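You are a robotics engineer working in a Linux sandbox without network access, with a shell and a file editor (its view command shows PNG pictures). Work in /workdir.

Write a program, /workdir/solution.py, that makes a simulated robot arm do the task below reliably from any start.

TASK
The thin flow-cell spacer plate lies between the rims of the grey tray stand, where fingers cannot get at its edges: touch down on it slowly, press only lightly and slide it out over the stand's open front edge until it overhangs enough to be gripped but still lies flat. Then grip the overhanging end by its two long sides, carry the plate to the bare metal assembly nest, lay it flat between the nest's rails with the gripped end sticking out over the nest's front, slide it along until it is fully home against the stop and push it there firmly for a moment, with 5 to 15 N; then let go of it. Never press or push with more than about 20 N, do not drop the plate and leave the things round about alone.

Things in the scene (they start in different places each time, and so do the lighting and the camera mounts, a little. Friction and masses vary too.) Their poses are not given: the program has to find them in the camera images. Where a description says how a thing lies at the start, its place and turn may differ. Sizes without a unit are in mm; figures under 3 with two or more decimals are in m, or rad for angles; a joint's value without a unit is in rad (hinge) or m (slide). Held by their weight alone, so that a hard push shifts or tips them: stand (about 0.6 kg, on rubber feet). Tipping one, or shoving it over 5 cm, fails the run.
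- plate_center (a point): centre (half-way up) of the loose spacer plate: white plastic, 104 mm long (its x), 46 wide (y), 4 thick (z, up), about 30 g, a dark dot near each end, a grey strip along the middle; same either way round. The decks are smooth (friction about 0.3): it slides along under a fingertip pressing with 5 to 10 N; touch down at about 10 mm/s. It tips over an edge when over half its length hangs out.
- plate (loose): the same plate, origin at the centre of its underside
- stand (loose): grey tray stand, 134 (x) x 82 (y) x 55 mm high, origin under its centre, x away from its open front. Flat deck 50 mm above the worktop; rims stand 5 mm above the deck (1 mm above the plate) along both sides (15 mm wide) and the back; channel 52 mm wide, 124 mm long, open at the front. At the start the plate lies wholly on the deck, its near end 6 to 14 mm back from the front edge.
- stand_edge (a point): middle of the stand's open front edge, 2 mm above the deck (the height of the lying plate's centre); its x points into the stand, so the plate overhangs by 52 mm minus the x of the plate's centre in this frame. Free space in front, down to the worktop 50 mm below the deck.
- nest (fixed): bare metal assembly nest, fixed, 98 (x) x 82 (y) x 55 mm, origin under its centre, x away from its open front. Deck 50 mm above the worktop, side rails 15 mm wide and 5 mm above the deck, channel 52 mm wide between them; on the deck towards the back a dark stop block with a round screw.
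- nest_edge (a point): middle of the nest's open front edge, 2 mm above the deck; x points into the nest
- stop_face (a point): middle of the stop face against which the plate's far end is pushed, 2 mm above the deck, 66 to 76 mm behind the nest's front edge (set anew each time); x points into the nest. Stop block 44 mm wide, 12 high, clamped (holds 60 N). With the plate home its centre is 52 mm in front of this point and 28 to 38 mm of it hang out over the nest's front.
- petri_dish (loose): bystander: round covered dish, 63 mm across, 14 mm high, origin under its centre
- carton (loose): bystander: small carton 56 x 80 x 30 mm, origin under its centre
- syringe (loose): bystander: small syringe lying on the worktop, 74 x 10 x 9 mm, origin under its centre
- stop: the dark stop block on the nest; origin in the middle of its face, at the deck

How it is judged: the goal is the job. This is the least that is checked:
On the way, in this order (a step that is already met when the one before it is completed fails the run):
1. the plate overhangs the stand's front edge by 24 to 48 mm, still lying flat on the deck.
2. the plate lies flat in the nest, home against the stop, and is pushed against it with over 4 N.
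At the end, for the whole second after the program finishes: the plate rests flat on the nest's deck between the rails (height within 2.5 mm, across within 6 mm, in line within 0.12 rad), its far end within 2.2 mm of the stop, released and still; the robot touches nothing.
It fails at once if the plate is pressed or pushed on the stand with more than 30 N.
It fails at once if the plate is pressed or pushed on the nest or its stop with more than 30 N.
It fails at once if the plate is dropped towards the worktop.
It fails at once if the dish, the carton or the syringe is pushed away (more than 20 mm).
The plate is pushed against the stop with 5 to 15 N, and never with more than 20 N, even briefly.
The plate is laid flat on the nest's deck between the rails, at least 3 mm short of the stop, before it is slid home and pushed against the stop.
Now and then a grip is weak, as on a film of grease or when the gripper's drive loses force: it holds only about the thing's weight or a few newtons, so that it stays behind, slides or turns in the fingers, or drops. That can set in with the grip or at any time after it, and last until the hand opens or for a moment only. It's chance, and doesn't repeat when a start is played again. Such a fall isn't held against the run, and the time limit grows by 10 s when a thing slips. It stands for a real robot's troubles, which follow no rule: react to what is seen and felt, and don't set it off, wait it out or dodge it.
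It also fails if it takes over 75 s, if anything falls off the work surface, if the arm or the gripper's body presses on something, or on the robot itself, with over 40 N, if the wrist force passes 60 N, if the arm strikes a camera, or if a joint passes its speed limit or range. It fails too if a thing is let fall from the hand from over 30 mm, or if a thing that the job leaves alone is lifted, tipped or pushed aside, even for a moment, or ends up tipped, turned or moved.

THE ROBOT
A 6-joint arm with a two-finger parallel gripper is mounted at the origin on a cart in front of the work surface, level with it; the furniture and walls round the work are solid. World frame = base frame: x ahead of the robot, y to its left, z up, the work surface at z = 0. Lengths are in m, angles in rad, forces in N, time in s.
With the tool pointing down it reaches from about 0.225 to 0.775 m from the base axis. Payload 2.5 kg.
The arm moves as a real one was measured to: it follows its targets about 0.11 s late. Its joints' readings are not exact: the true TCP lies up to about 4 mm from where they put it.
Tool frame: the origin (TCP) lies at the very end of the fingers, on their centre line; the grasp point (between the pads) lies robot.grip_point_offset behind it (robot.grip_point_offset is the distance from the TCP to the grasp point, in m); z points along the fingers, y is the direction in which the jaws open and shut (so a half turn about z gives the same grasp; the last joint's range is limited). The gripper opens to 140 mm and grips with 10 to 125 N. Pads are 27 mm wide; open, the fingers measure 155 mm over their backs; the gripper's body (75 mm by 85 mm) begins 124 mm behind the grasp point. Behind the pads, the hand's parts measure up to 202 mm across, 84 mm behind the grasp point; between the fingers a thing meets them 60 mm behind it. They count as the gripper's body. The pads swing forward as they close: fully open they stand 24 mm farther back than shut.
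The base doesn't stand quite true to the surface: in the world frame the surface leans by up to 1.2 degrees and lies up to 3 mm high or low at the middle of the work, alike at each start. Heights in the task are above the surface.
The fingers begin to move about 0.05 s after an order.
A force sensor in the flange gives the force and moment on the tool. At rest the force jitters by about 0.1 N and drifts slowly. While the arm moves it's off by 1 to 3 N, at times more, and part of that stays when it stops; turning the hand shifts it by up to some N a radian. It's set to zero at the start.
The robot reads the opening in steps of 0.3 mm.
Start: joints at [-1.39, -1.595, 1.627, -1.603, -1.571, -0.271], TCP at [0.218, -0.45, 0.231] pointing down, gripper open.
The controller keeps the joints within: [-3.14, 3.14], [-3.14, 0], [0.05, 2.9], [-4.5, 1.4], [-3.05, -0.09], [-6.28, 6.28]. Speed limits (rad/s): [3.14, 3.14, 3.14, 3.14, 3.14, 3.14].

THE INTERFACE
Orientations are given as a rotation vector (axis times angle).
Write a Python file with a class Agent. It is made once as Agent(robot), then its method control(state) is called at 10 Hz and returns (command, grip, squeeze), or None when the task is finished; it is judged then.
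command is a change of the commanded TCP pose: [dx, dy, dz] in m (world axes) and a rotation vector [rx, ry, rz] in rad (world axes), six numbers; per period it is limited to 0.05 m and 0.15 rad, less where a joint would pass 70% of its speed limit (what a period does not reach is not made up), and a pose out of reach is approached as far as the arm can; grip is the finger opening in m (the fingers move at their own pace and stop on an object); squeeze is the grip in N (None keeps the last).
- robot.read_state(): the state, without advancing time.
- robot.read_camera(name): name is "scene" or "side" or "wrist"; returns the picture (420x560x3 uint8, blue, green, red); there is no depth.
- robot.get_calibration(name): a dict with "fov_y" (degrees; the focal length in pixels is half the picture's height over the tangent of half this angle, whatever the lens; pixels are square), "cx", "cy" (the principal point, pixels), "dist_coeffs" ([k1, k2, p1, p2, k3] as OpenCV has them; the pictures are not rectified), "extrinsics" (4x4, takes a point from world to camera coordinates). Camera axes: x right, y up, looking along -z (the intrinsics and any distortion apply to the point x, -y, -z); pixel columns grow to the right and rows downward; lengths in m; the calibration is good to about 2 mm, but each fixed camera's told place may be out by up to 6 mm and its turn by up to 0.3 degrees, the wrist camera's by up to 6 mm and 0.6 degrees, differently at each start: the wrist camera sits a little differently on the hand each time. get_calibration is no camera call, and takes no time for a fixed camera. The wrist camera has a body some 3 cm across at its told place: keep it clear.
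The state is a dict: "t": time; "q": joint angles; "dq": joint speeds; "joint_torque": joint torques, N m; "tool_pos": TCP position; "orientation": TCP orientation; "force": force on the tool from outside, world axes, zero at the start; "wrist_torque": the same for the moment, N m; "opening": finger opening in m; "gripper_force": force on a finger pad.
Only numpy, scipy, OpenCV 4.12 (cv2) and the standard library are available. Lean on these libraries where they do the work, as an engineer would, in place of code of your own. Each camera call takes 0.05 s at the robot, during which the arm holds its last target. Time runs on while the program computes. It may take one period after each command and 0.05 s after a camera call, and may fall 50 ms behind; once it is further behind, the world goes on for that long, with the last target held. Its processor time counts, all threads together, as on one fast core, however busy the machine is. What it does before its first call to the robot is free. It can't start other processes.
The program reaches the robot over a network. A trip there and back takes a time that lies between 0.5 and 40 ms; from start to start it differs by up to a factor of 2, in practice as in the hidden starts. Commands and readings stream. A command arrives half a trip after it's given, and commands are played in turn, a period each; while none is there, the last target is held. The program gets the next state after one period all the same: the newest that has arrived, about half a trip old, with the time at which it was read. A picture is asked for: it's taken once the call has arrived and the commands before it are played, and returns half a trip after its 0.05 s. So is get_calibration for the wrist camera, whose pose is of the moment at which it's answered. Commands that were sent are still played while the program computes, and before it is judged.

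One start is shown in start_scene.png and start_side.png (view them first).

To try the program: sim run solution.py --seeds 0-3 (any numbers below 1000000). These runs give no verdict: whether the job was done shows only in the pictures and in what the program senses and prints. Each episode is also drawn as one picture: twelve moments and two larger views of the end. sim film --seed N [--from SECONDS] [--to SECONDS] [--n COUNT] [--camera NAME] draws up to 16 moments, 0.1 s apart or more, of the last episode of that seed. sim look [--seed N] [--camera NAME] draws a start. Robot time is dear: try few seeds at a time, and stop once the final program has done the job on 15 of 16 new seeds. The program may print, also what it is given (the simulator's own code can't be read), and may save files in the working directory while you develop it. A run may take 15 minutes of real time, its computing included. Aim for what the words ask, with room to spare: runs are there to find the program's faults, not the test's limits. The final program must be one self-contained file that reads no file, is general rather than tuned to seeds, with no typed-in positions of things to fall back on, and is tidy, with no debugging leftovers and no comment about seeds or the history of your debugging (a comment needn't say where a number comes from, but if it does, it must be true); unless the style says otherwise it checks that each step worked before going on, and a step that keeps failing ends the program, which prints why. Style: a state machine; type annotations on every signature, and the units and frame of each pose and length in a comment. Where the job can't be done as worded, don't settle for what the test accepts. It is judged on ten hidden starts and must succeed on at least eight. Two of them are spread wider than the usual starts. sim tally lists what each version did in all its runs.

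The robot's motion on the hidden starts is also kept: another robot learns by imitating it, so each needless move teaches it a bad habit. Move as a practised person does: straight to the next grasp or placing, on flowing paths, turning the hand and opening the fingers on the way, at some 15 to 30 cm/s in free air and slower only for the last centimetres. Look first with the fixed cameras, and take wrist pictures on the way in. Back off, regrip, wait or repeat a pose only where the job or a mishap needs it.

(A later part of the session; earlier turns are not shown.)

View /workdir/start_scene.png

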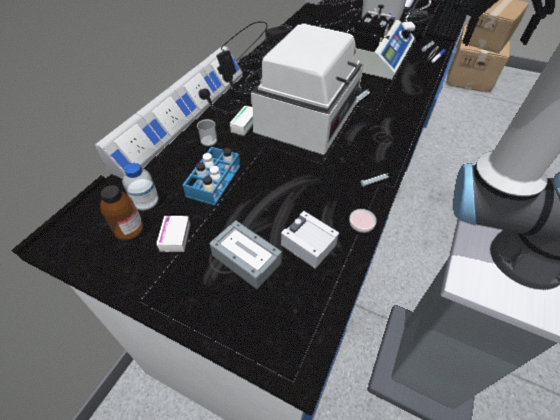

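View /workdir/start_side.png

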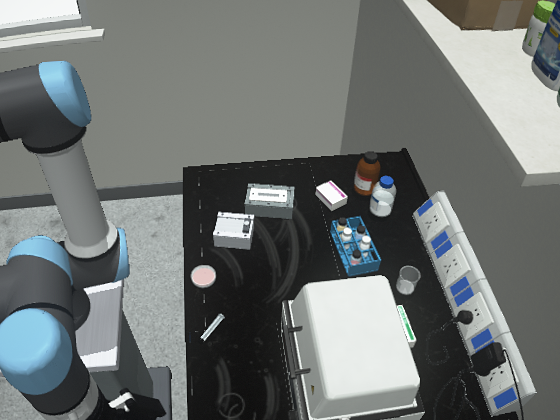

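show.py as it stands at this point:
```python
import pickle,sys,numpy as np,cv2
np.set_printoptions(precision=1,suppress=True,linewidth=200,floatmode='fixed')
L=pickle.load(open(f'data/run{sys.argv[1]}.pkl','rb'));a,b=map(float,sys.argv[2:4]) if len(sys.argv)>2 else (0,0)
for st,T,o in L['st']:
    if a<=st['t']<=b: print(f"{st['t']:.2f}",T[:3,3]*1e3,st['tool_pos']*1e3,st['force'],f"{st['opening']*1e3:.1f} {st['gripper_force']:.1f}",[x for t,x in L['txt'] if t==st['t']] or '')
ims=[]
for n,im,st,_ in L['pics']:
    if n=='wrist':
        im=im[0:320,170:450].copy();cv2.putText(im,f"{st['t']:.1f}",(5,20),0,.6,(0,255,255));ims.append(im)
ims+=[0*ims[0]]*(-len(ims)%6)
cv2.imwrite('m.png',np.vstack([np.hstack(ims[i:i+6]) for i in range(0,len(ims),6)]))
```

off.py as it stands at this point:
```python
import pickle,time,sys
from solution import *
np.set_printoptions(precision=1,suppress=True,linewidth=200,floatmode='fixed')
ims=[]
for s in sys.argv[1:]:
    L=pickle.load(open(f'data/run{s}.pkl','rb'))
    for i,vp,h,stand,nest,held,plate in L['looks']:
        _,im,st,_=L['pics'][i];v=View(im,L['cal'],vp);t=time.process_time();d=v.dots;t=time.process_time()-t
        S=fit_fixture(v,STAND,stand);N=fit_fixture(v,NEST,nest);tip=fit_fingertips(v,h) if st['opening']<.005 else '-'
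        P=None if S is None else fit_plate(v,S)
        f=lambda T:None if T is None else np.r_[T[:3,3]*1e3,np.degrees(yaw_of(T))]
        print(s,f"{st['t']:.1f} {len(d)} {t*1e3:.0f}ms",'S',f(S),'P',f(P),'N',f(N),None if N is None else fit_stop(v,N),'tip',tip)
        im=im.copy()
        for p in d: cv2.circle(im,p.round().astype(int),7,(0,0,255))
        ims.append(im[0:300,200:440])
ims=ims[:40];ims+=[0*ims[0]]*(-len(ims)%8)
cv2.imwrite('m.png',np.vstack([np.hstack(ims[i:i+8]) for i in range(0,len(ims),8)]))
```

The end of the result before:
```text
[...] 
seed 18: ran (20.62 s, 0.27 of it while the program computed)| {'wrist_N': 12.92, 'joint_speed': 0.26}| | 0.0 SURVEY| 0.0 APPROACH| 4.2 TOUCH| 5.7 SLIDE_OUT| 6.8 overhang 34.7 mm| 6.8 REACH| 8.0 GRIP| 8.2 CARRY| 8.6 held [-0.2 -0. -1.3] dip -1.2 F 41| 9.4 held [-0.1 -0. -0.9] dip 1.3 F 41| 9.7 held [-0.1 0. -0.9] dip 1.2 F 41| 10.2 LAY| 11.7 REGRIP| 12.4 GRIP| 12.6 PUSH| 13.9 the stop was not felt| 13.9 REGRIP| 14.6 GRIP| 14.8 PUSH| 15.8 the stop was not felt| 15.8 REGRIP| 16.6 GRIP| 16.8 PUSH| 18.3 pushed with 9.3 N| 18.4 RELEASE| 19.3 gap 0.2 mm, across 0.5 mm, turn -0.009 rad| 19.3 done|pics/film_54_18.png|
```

```bash
cd /workdir; python3 show.py 8 14 15.9; python3 show.py 16 5 5.8; python3 show.py 18 9.5 19; cp m.png m1.png; python3 off.py 14 18;python3 show.py 14; python3 -c "
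import cv2,numpy as np
cv2.imwrite('m.png',np.vstack([cv2.imread(f) for f in('m.png','m1.png')]))"
```

View /workdir/m.png

```text
14.08 [402.2  89.2   1.9] [402.2  89.1  10.1] [ 3.6  1.3 -0.7] 60.0 0.0 
14.18 [402.2  89.2   1.4] [402.1  89.2   5.0] [ 5.2  0.3 -0.1] 60.0 0.0 
14.28 [402.2  89.2   0.9] [402.1  89.2   2.5] [5.1 0.4 0.1] 60.0 0.0 
14.38 [402.2  89.2   0.4] [402.2  89.2   1.5] [5.5 0.5 0.0] 60.0 0.0 
14.48 [402.2  89.2  -0.1] [402.2  89.2   1.0] [ 5.5  0.6 -0.2] 60.0 0.0 
14.58 [402.2  89.2  -0.6] [402.2  89.2   0.5] [ 5.3  0.8 -0.2] 60.0 0.0 
14.68 [402.2  89.2  -1.1] [402.2  89.2  -0.0] [5.1 0.6 0.1] 60.0 0.0 
14.78 [402.2  89.2  -1.6] [402.2  89.2  -0.5] [ 5.6  0.7 -0.7] 60.0 0.0 
14.88 [402.2  89.2  -2.1] [402.2  89.2  -1.0] [ 5.0  0.3 -0.9] 60.0 0.0 
14.98 [402.2  89.2  -2.6] [402.2  89.2  -1.5] [ 5.2  0.6 -0.5] 60.0 0.0 
15.08 [402.2  89.2  -3.1] [402.2  89.2  -2.0] [ 5.1 -0.1 -0.1] 60.0 0.0 
15.18 [402.2  89.2  -3.6] [402.2  89.2  -2.5] [ 5.1  0.1 -0.1] 60.0 0.0 
15.28 [402.2  89.2  -4.1] [402.2  89.2  -3.0] [5.5 0.7 0.3] 60.0 0.0 
15.38 [402.2  89.2  -1.3] [402.3  89.2  -3.3] [-2.4  1.2 16.8] 60.0 8.4 
15.48 [402.2  89.2  -1.3] [402.2  89.2  -3.2] [ 4.6  1.1 -0.5] 60.0 0.0 ['GRIP']
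15.58 [402.2  89.2  -1.3] [402.3  89.2  -1.9] [4.7 1.0 0.1] 52.2 0.0 
15.68 [402.2  89.2   1.7] [402.4  89.2  -1.3] [4.8 0.9 0.5] 43.1 39.6 ['CARRY']
15.84 [402.2  89.2   9.6] [402.2  89.2  -0.9] [ 4.4  0.4 -0.9] 43.1 39.5 
5.04 [495.9 143.6  54.8] [495.9 143.6  56.2] [2.1 0.2 0.3] 0.0 0.0 
5.14 [495.9 143.6  54.1] [495.9 143.6  55.5] [1.9 0.8 0.2] 0.0 0.0 
5.24 [495.9 143.6  53.4] [495.9 143.6  54.8] [1.6 1.2 0.6] 0.0 0.0 
5.34 [495.9 143.6  52.7] [495.9 143.6  54.1] [2.3 1.2 0.7] 0.0 0.0 
5.44 [495.9 143.6  53.2] [496.2 143.7  53.9] [-2.2  0.8 14.6] 0.0 6.9 
5.54 [493.4 143.9  53.2] [496.4 143.7  53.9] [-2.8  0.6 18.0] 0.0 8.6 ['SLIDE_OUT']
5.71 [488.7 144.3  53.2] [496.2 143.7  54.0] [5.1 0.7 7.9] 0.0 3.4 
9.60 [422.4 278.3  66.0] [423.9 268.0  69.7] [-0.5 -3.1  0.5] 43.4 40.8 
9.70 [422.2 280.3  60.6] [422.0 273.8  68.6] [ 0.2 -2.4  0.2] 43.4 40.8 ['held [-0.1  0.  -0.9] dip 1.2 F 41']
9.86 [421.6 281.3  53.5] [422.4 278.3  65.4] [-0.3 -2.9  0.9] 43.4 40.8 
9.96 [421.5 281.5  49.0] [422.2 280.0  60.7] [ 0.6 -2.0  0.9] 43.4 40.8 
10.06 [421.5 281.5  47.2] [421.7 281.1  54.5] [-0.2 -2.3  0.3] 43.4 40.8 
10.16 [421.5 281.5  46.7] [421.5 281.4  49.9] [ 0.3 -2.1 -0.3] 43.4 40.8 ['LAY']
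10.26 [421.5 281.5  46.2] [421.4 281.5  47.6] [ 0.2 -2.4 -0.0] 43.4 40.8 
10.36 [421.5 281.5  45.7] [421.4 281.5  46.7] [-0.3 -2.0  0.2] 43.4 40.8 
10.46 [421.5 281.5  45.2] [421.5 281.5  46.2] [ 0.2 -2.1  0.1] 43.4 40.8 
10.56 [421.5 281.5  44.7] [421.5 281.5  45.7] [ 0.4 -1.4  0.0] 43.4 40.8 
10.66 [421.5 281.5  44.2] [421.4 281.5  45.2] [ 0.4 -1.6 -0.0] 43.4 40.8 
10.76 [421.5 281.5  43.7] [421.5 281.5  44.7] [ 0.4 -1.7 -0.2] 43.4 40.8 
10.86 [421.5 281.5  43.2] [421.5 281.5  44.2] [ 0.6 -1.6  0.2] 43.4 40.8 
10.96 [421.5 281.5  42.7] [421.5 281.5  43.7] [ 0.6 -1.8  0.1] 43.4 40.8 
11.06 [421.5 281.5  42.2] [421.5 281.5  43.2] [ 0.3 -2.0 -0.1] 43.4 40.8 
11.16 [421.5 281.5  41.7] [421.5 281.5  42.7] [ 0.4 -2.2  0.3] 43.4 40.8 
11.26 [421.5 281.5  41.2] [421.5 281.5  42.2] [ 0.2 -1.8  0.2] 43.4 40.8 
11.36 [421.5 281.5  40.7] [421.5 281.5  41.7] [ 0.6 -2.6  0.1] 43.4 40.8 
11.46 [421.5 281.5  40.2] [421.5 281.5  41.2] [ 0.4 -2.3  0.0] 43.4 40.8 
11.56 [421.5 281.5  40.2] [421.5 281.5  40.7] [ 0.3 -1.7  0.1] 43.4 40.8 
11.66 [421.5 281.5  40.2] [421.4 281.5  40.3] [ 0.3 -2.5  0.3] 43.4 40.8 ['REGRIP']
11.82 [421.5 281.5  40.2] [421.4 281.5  40.1] [-0.0 -2.4  0.5] 51.5 0.0 
11.92 [421.5 281.5  40.2] [421.5 281.5  40.2] [ 0.3 -2.4  0.3] 60.0 0.0 
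12.02 [421.3 281.8  39.4] [421.5 281.5  40.2] [ 0.1 -2.6  0.4] 60.0 0.0 
12.18 [421.2 281.9  38.8] [421.5 281.6  40.1] [ 0.0 -2.3  0.5] 60.0 0.0 
12.28 [421.2 281.9  38.8] [421.3 281.8  39.5] [ 0.3 -2.8 -0.0] 60.0 0.0 
12.38 [421.2 281.9  38.8] [421.2 281.8  38.9] [ 0.0 -2.3  0.1] 60.0 0.0 ['GRIP']
12.47 [421.2 281.9  38.8] [421.2 281.9  38.8] [ 0.1 -2.4  0.5] 52.2 0.0 
12.57 [422.6 281.9  38.8] [421.3 281.9  39.0] [-0.9 -2.2  3.1] 43.4 41.0 ['PUSH']
12.73 [424.2 282.0  38.8] [421.5 281.9  38.9] [-0.8 -2.3  1.7] 43.4 40.9 
12.83 [425.5 282.0  38.8] [422.5 281.9  38.8] [ 0.2 -2.5  0.4] 45.4 7.2 
12.93 [426.0 282.0  38.7] [424.0 282.0  38.8] [-0.1 -2.6  0.8] 45.8 6.6 
13.03 [426.5 282.1  38.7] [425.2 282.0  38.8] [ 0.2 -2.8  0.9] 45.8 6.6 
13.13 [427.0 282.1  38.7] [425.9 282.0  38.8] [-0.2 -2.5  1.0] 45.8 6.6 
13.23 [427.5 282.1  38.7] [426.4 282.1  38.7] [ 0.1 -3.3  1.1] 45.8 6.6 
13.33 [428.0 282.1  38.7] [426.9 282.1  38.7] [-0.6 -2.7  0.7] 45.8 6.6 
13.43 [428.5 282.1  38.6] [427.4 282.1  38.7] [-0.4 -2.7  0.7] 45.8 6.6 
13.53 [429.0 282.1  38.6] [427.9 282.1  38.6] [-0.7 -2.9  0.7] 45.8 6.6 
13.63 [429.5 282.2  38.6] [428.3 282.1  38.6] [-1.3 -2.7  0.5] 45.8 6.6 
13.73 [430.0 282.2  38.5] [428.8 282.2  38.6] [-1.2 -2.6  0.2] 45.8 6.6 
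13.83 [430.5 282.2  38.5] [429.3 282.2  38.5] [-1.1 -3.0  0.4] 45.8 6.6 
13.93 [430.5 282.2  38.5] [429.8 282.2  38.5] [-1.0 -2.5  0.3] 45.8 6.6 ['the stop was not felt', 'REGRIP']
14.03 [430.5 282.2  38.5] [430.3 282.2  38.5] [-0.4 -2.8  0.5] 53.6 0.0 
14.13 [430.5 282.2  38.5] [430.5 282.2  38.5] [-0.1 -3.0 -0.3] 60.0 0.0 
14.23 [428.5 282.4  38.6] [430.5 282.2  38.5] [-0.2 -3.2  0.1] 60.0 0.0 
14.39 [427.5 282.4  39.0] [430.1 282.3  38.5] [ 0.0 -3.2  0.1] 60.0 0.0 
14.49 [427.5 282.4  39.0] [428.7 282.3  38.6] [ 0.1 -3.0 -0.0] 60.0 0.0 
14.59 [427.5 282.4  39.0] [427.7 282.4  38.9] [ 0.0 -2.7  0.1] 60.0 0.0 ['GRIP']
14.69 [427.5 282.4  39.0] [427.5 282.4  39.0] [ 0.1 -2.5 -0.6] 52.2 0.0 
14.79 [428.0 282.5  39.1] [427.5 282.5  39.2] [-1.6 -2.6  3.3] 43.4 40.6 ['PUSH']
14.95 [428.5 282.5  39.1] [427.6 282.5  39.2] [-0.8 -2.3  1.6] 43.4 40.5 
15.05 [429.0 282.5  39.0] [427.9 282.4  39.1] [-0.3 -2.7  0.0] 45.8 2.4 
15.15 [429.5 282.5  39.0] [428.4 282.5  39.1] [-0.2 -2.3 -0.4] 46.1 1.0 
15.25 [430.0 282.5  38.9] [428.9 282.5  39.0] [-0.1 -2.4  0.1] 46.1 0.9 
15.35 [430.5 282.5  38.9] [429.4 282.5  39.0] [-0.1 -2.7 -0.0] 46.1 0.9 
15.45 [431.0 282.6  38.8] [429.9 282.5  38.9] [ 0.0 -2.4 -0.1] 46.1 0.9 
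15.55 [431.5 282.6  38.8] [430.4 282.5  38.9] [-0.5 -2.5  0.1] 46.1 0.9 
15.65 [432.0 282.6  38.7] [430.9 282.6  38.8] [-0.4 -2.5  0.0] 46.1 0.9 
15.75 [432.5 282.6  38.7] [431.4 282.6  38.8] [-0.1 -2.3  0.2] 46.1 0.9 
15.85 [432.5 282.6  38.7] [431.9 282.6  38.7] [-0.5 -2.2  0.6] 46.1 0.9 ['the stop was not felt', 'REGRIP']
15.95 [432.5 282.6  38.7] [432.3 282.6  38.7] [-0.1 -2.2  0.9] 53.9 0.0 
16.05 [432.5 282.6  38.7] [432.4 282.6  38.7] [-0.1 -2.0  0.2] 60.0 0.0 
16.15 [430.7 282.7  38.7] [432.5 282.6  38.7] [ 0.0 -2.4  0.3] 60.0 0.0 
16.31 [428.2 282.8  39.3] [432.2 282.7  38.7] [-0.3 -2.0  0.6] 60.0 0.0 
16.41 [427.7 282.9  40.0] [430.7 282.7  38.8] [-0.4 -2.7 -0.0] 60.0 0.0 
16.51 [427.7 282.9  40.0] [428.7 282.8  39.3] [ 0.1 -2.4 -0.3] 60.0 0.0 
16.61 [427.7 282.9  40.0] [427.9 282.9  39.9] [ 0.1 -2.9 -0.5] 60.0 0.0 ['GRIP']
16.71 [427.7 282.9  40.0] [427.8 282.9  40.0] [ 0.4 -3.0 -0.2] 52.2 0.0 
16.81 [428.2 282.9  40.1] [427.8 282.9  40.2] [-1.0 -3.5  3.4] 43.4 40.7 ['PUSH']
16.97 [428.7 282.9  40.2] [427.8 282.9  40.2] [-2.1 -3.4  4.1] 43.4 40.7 
17.07 [428.8 282.9  40.2] [428.0 282.9  40.2] [-4.5 -3.9  5.6] 43.4 40.8 
17.17 [428.9 282.9  40.4] [428.1 282.9  40.2] [-7.4 -4.5  7.4] 43.4 41.0 
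17.27 [429.0 282.9  40.6] [428.1 282.9  40.2] [-7.5 -4.2  6.6] 43.4 40.9 
17.37 [429.2 282.9  40.7] [428.1 282.9  40.3] [-7.0 -4.0  4.2] 43.4 40.7 
17.47 [429.3 282.9  40.8] [428.1 282.9  40.3] [-7.2 -3.7  2.4] 43.4 40.6 
17.57 [429.4 282.9  40.8] [428.1 282.9  40.3] [-7.3 -3.8  2.4] 43.4 40.6 
17.67 [429.5 282.9  40.9] [428.2 282.8  40.3] [-8.4 -4.0  2.7] 43.4 40.6 
17.77 [429.6 282.9  40.9] [428.2 282.8  40.3] [-9.1 -4.0  2.5] 43.4 40.6 
17.87 [429.7 282.9  41.0] [428.2 282.8  40.3] [-8.8 -4.2  2.3] 43.4 40.6 
17.97 [429.7 282.9  41.0] [428.2 282.8  40.4] [-8.9 -4.1  2.3] 43.4 40.6 
18.07 [429.8 282.9  41.0] [428.2 282.8  40.4] [-9.9 -4.5  2.3] 43.4 40.6 
18.17 [429.8 282.9  41.1] [428.3 282.8  40.4] [-9.9 -4.3  1.9] 43.4 40.5 
18.27 [428.3 282.9  41.1] [428.3 282.8  40.4] [-10.3  -4.5   1.4] 43.4 40.5 ['pushed with 9.3 N']
18.37 [428.3 282.9  41.1] [428.1 282.9  40.4] [-7.5 -4.2  1.0] 43.4 40.5 ['RELEASE']
18.47 [428.3 282.9  41.1] [428.1 282.9  40.8] [ 0.6 -3.1  1.0] 51.5 0.0 
18.57 [427.8 282.9  43.5] [428.3 282.9  41.1] [ 0.5 -2.6  0.6] 60.0 0.0 
18.67 [426.3 282.8  50.9] [428.1 282.9  41.4] [ 0.8 -2.8  0.4] 60.0 0.0 
18.77 [424.2 282.8  61.5] [427.5 282.8  44.0] [-0.0 -2.8 -1.3] 60.0 0.0 
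18.87 [422.5 282.7  70.1] [426.2 282.8  50.7] [ 0.4 -2.5 -1.3] 60.0 0.0 
18.97 [421.3 282.7  76.2] [424.5 282.8  60.2] [ 0.4 -0.8 -0.2] 60.0 0.0 
14 3.0 16 20ms S [568.3 -23.6  52.5  10.5] P [629.5 -11.1  56.5  10.5] N None None tip None
14 3.5 13 15ms S None P None N None None tip [313.5 228.6]
14 3.7 10 15ms S None P None N None None tip [313.5 228.6]
14 3.9 10 16ms S None P None N None None tip [313.5 228.3]
18 3.2 16 13ms S [500.9 168.9  55.4 -12.1] P [558.5 155.9  59.4 -11.1] N [441.9 283.2  54.6   2.1] 0.07675 tip None
18 3.8 20 14ms S [501.4 169.1  55.5 -12.1] P None N [442.2 283.5  54.6   2.1] 0.078 tip [313.7 232.0]
18 5.7 18 14ms S [505.5 169.2  51.5 -12.0] P None N [446.7 283.3  52.0   2.2] None tip [313.7 231.5]
18 6.8 15 14ms S [505.0 169.2  50.9 -12.1] P None N [445.7 283.6  49.9   2.1] 0.078 tip [313.7 231.7]
18 7.5 13 13ms S [505.2 169.1  51.1 -12.1] P [521.1 165.6  55.1 -10.9] N [446.1 283.3  50.4   2.1] 0.07725 tip -
18 8.2 17 15ms S [505.1 169.2  51.1 -12.1] P [521.1 165.8  55.1 -11.4] N [446.0 283.4  50.0   2.1] 0.07675 tip -
18 8.6 15 14ms S [505.0 169.2  50.8 -12.0] P None N [446.0 283.3  50.1   2.1] 0.07675 tip -
18 9.4 12 12ms S [505.0 168.6  50.7 -12.1] P None N [446.0 282.8  49.8   2.0] 0.07525 tip -
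18 9.7 11 13ms S [504.8 168.8  50.8 -12.1] P None N [445.6 282.9  52.2   2.2] 0.075 tip -
18 11.7 12 15ms S None P None N [445.9 283.1  49.9   2.1] 0.07475 tip -
18 12.0 13 12ms S None P None N [445.9 283.0  49.8   2.1] 0.075 tip -
18 12.6 10 14ms S None P None N [445.9 283.1  49.8   2.1] 0.07475 tip -
18 14.2 9 13ms S None P None N [445.9 283.0  50.0   2.1] 0.07475 tip -
18 14.8 9 14ms S None P None N [445.8 283.2  50.3   2.1] 0.075 tip -
18 16.1 9 14ms S None P None N [445.9 283.3  51.0   2.0] 0.075 tip -
18 16.8 10 13ms S None P None N [445.8 283.3  50.6   2.1] 0.075 tip -
18 19.3 15 14ms S [504.8 168.9  50.6 -12.1] P None N [445.7 283.1  50.3   2.2] 0.075 tip -
```

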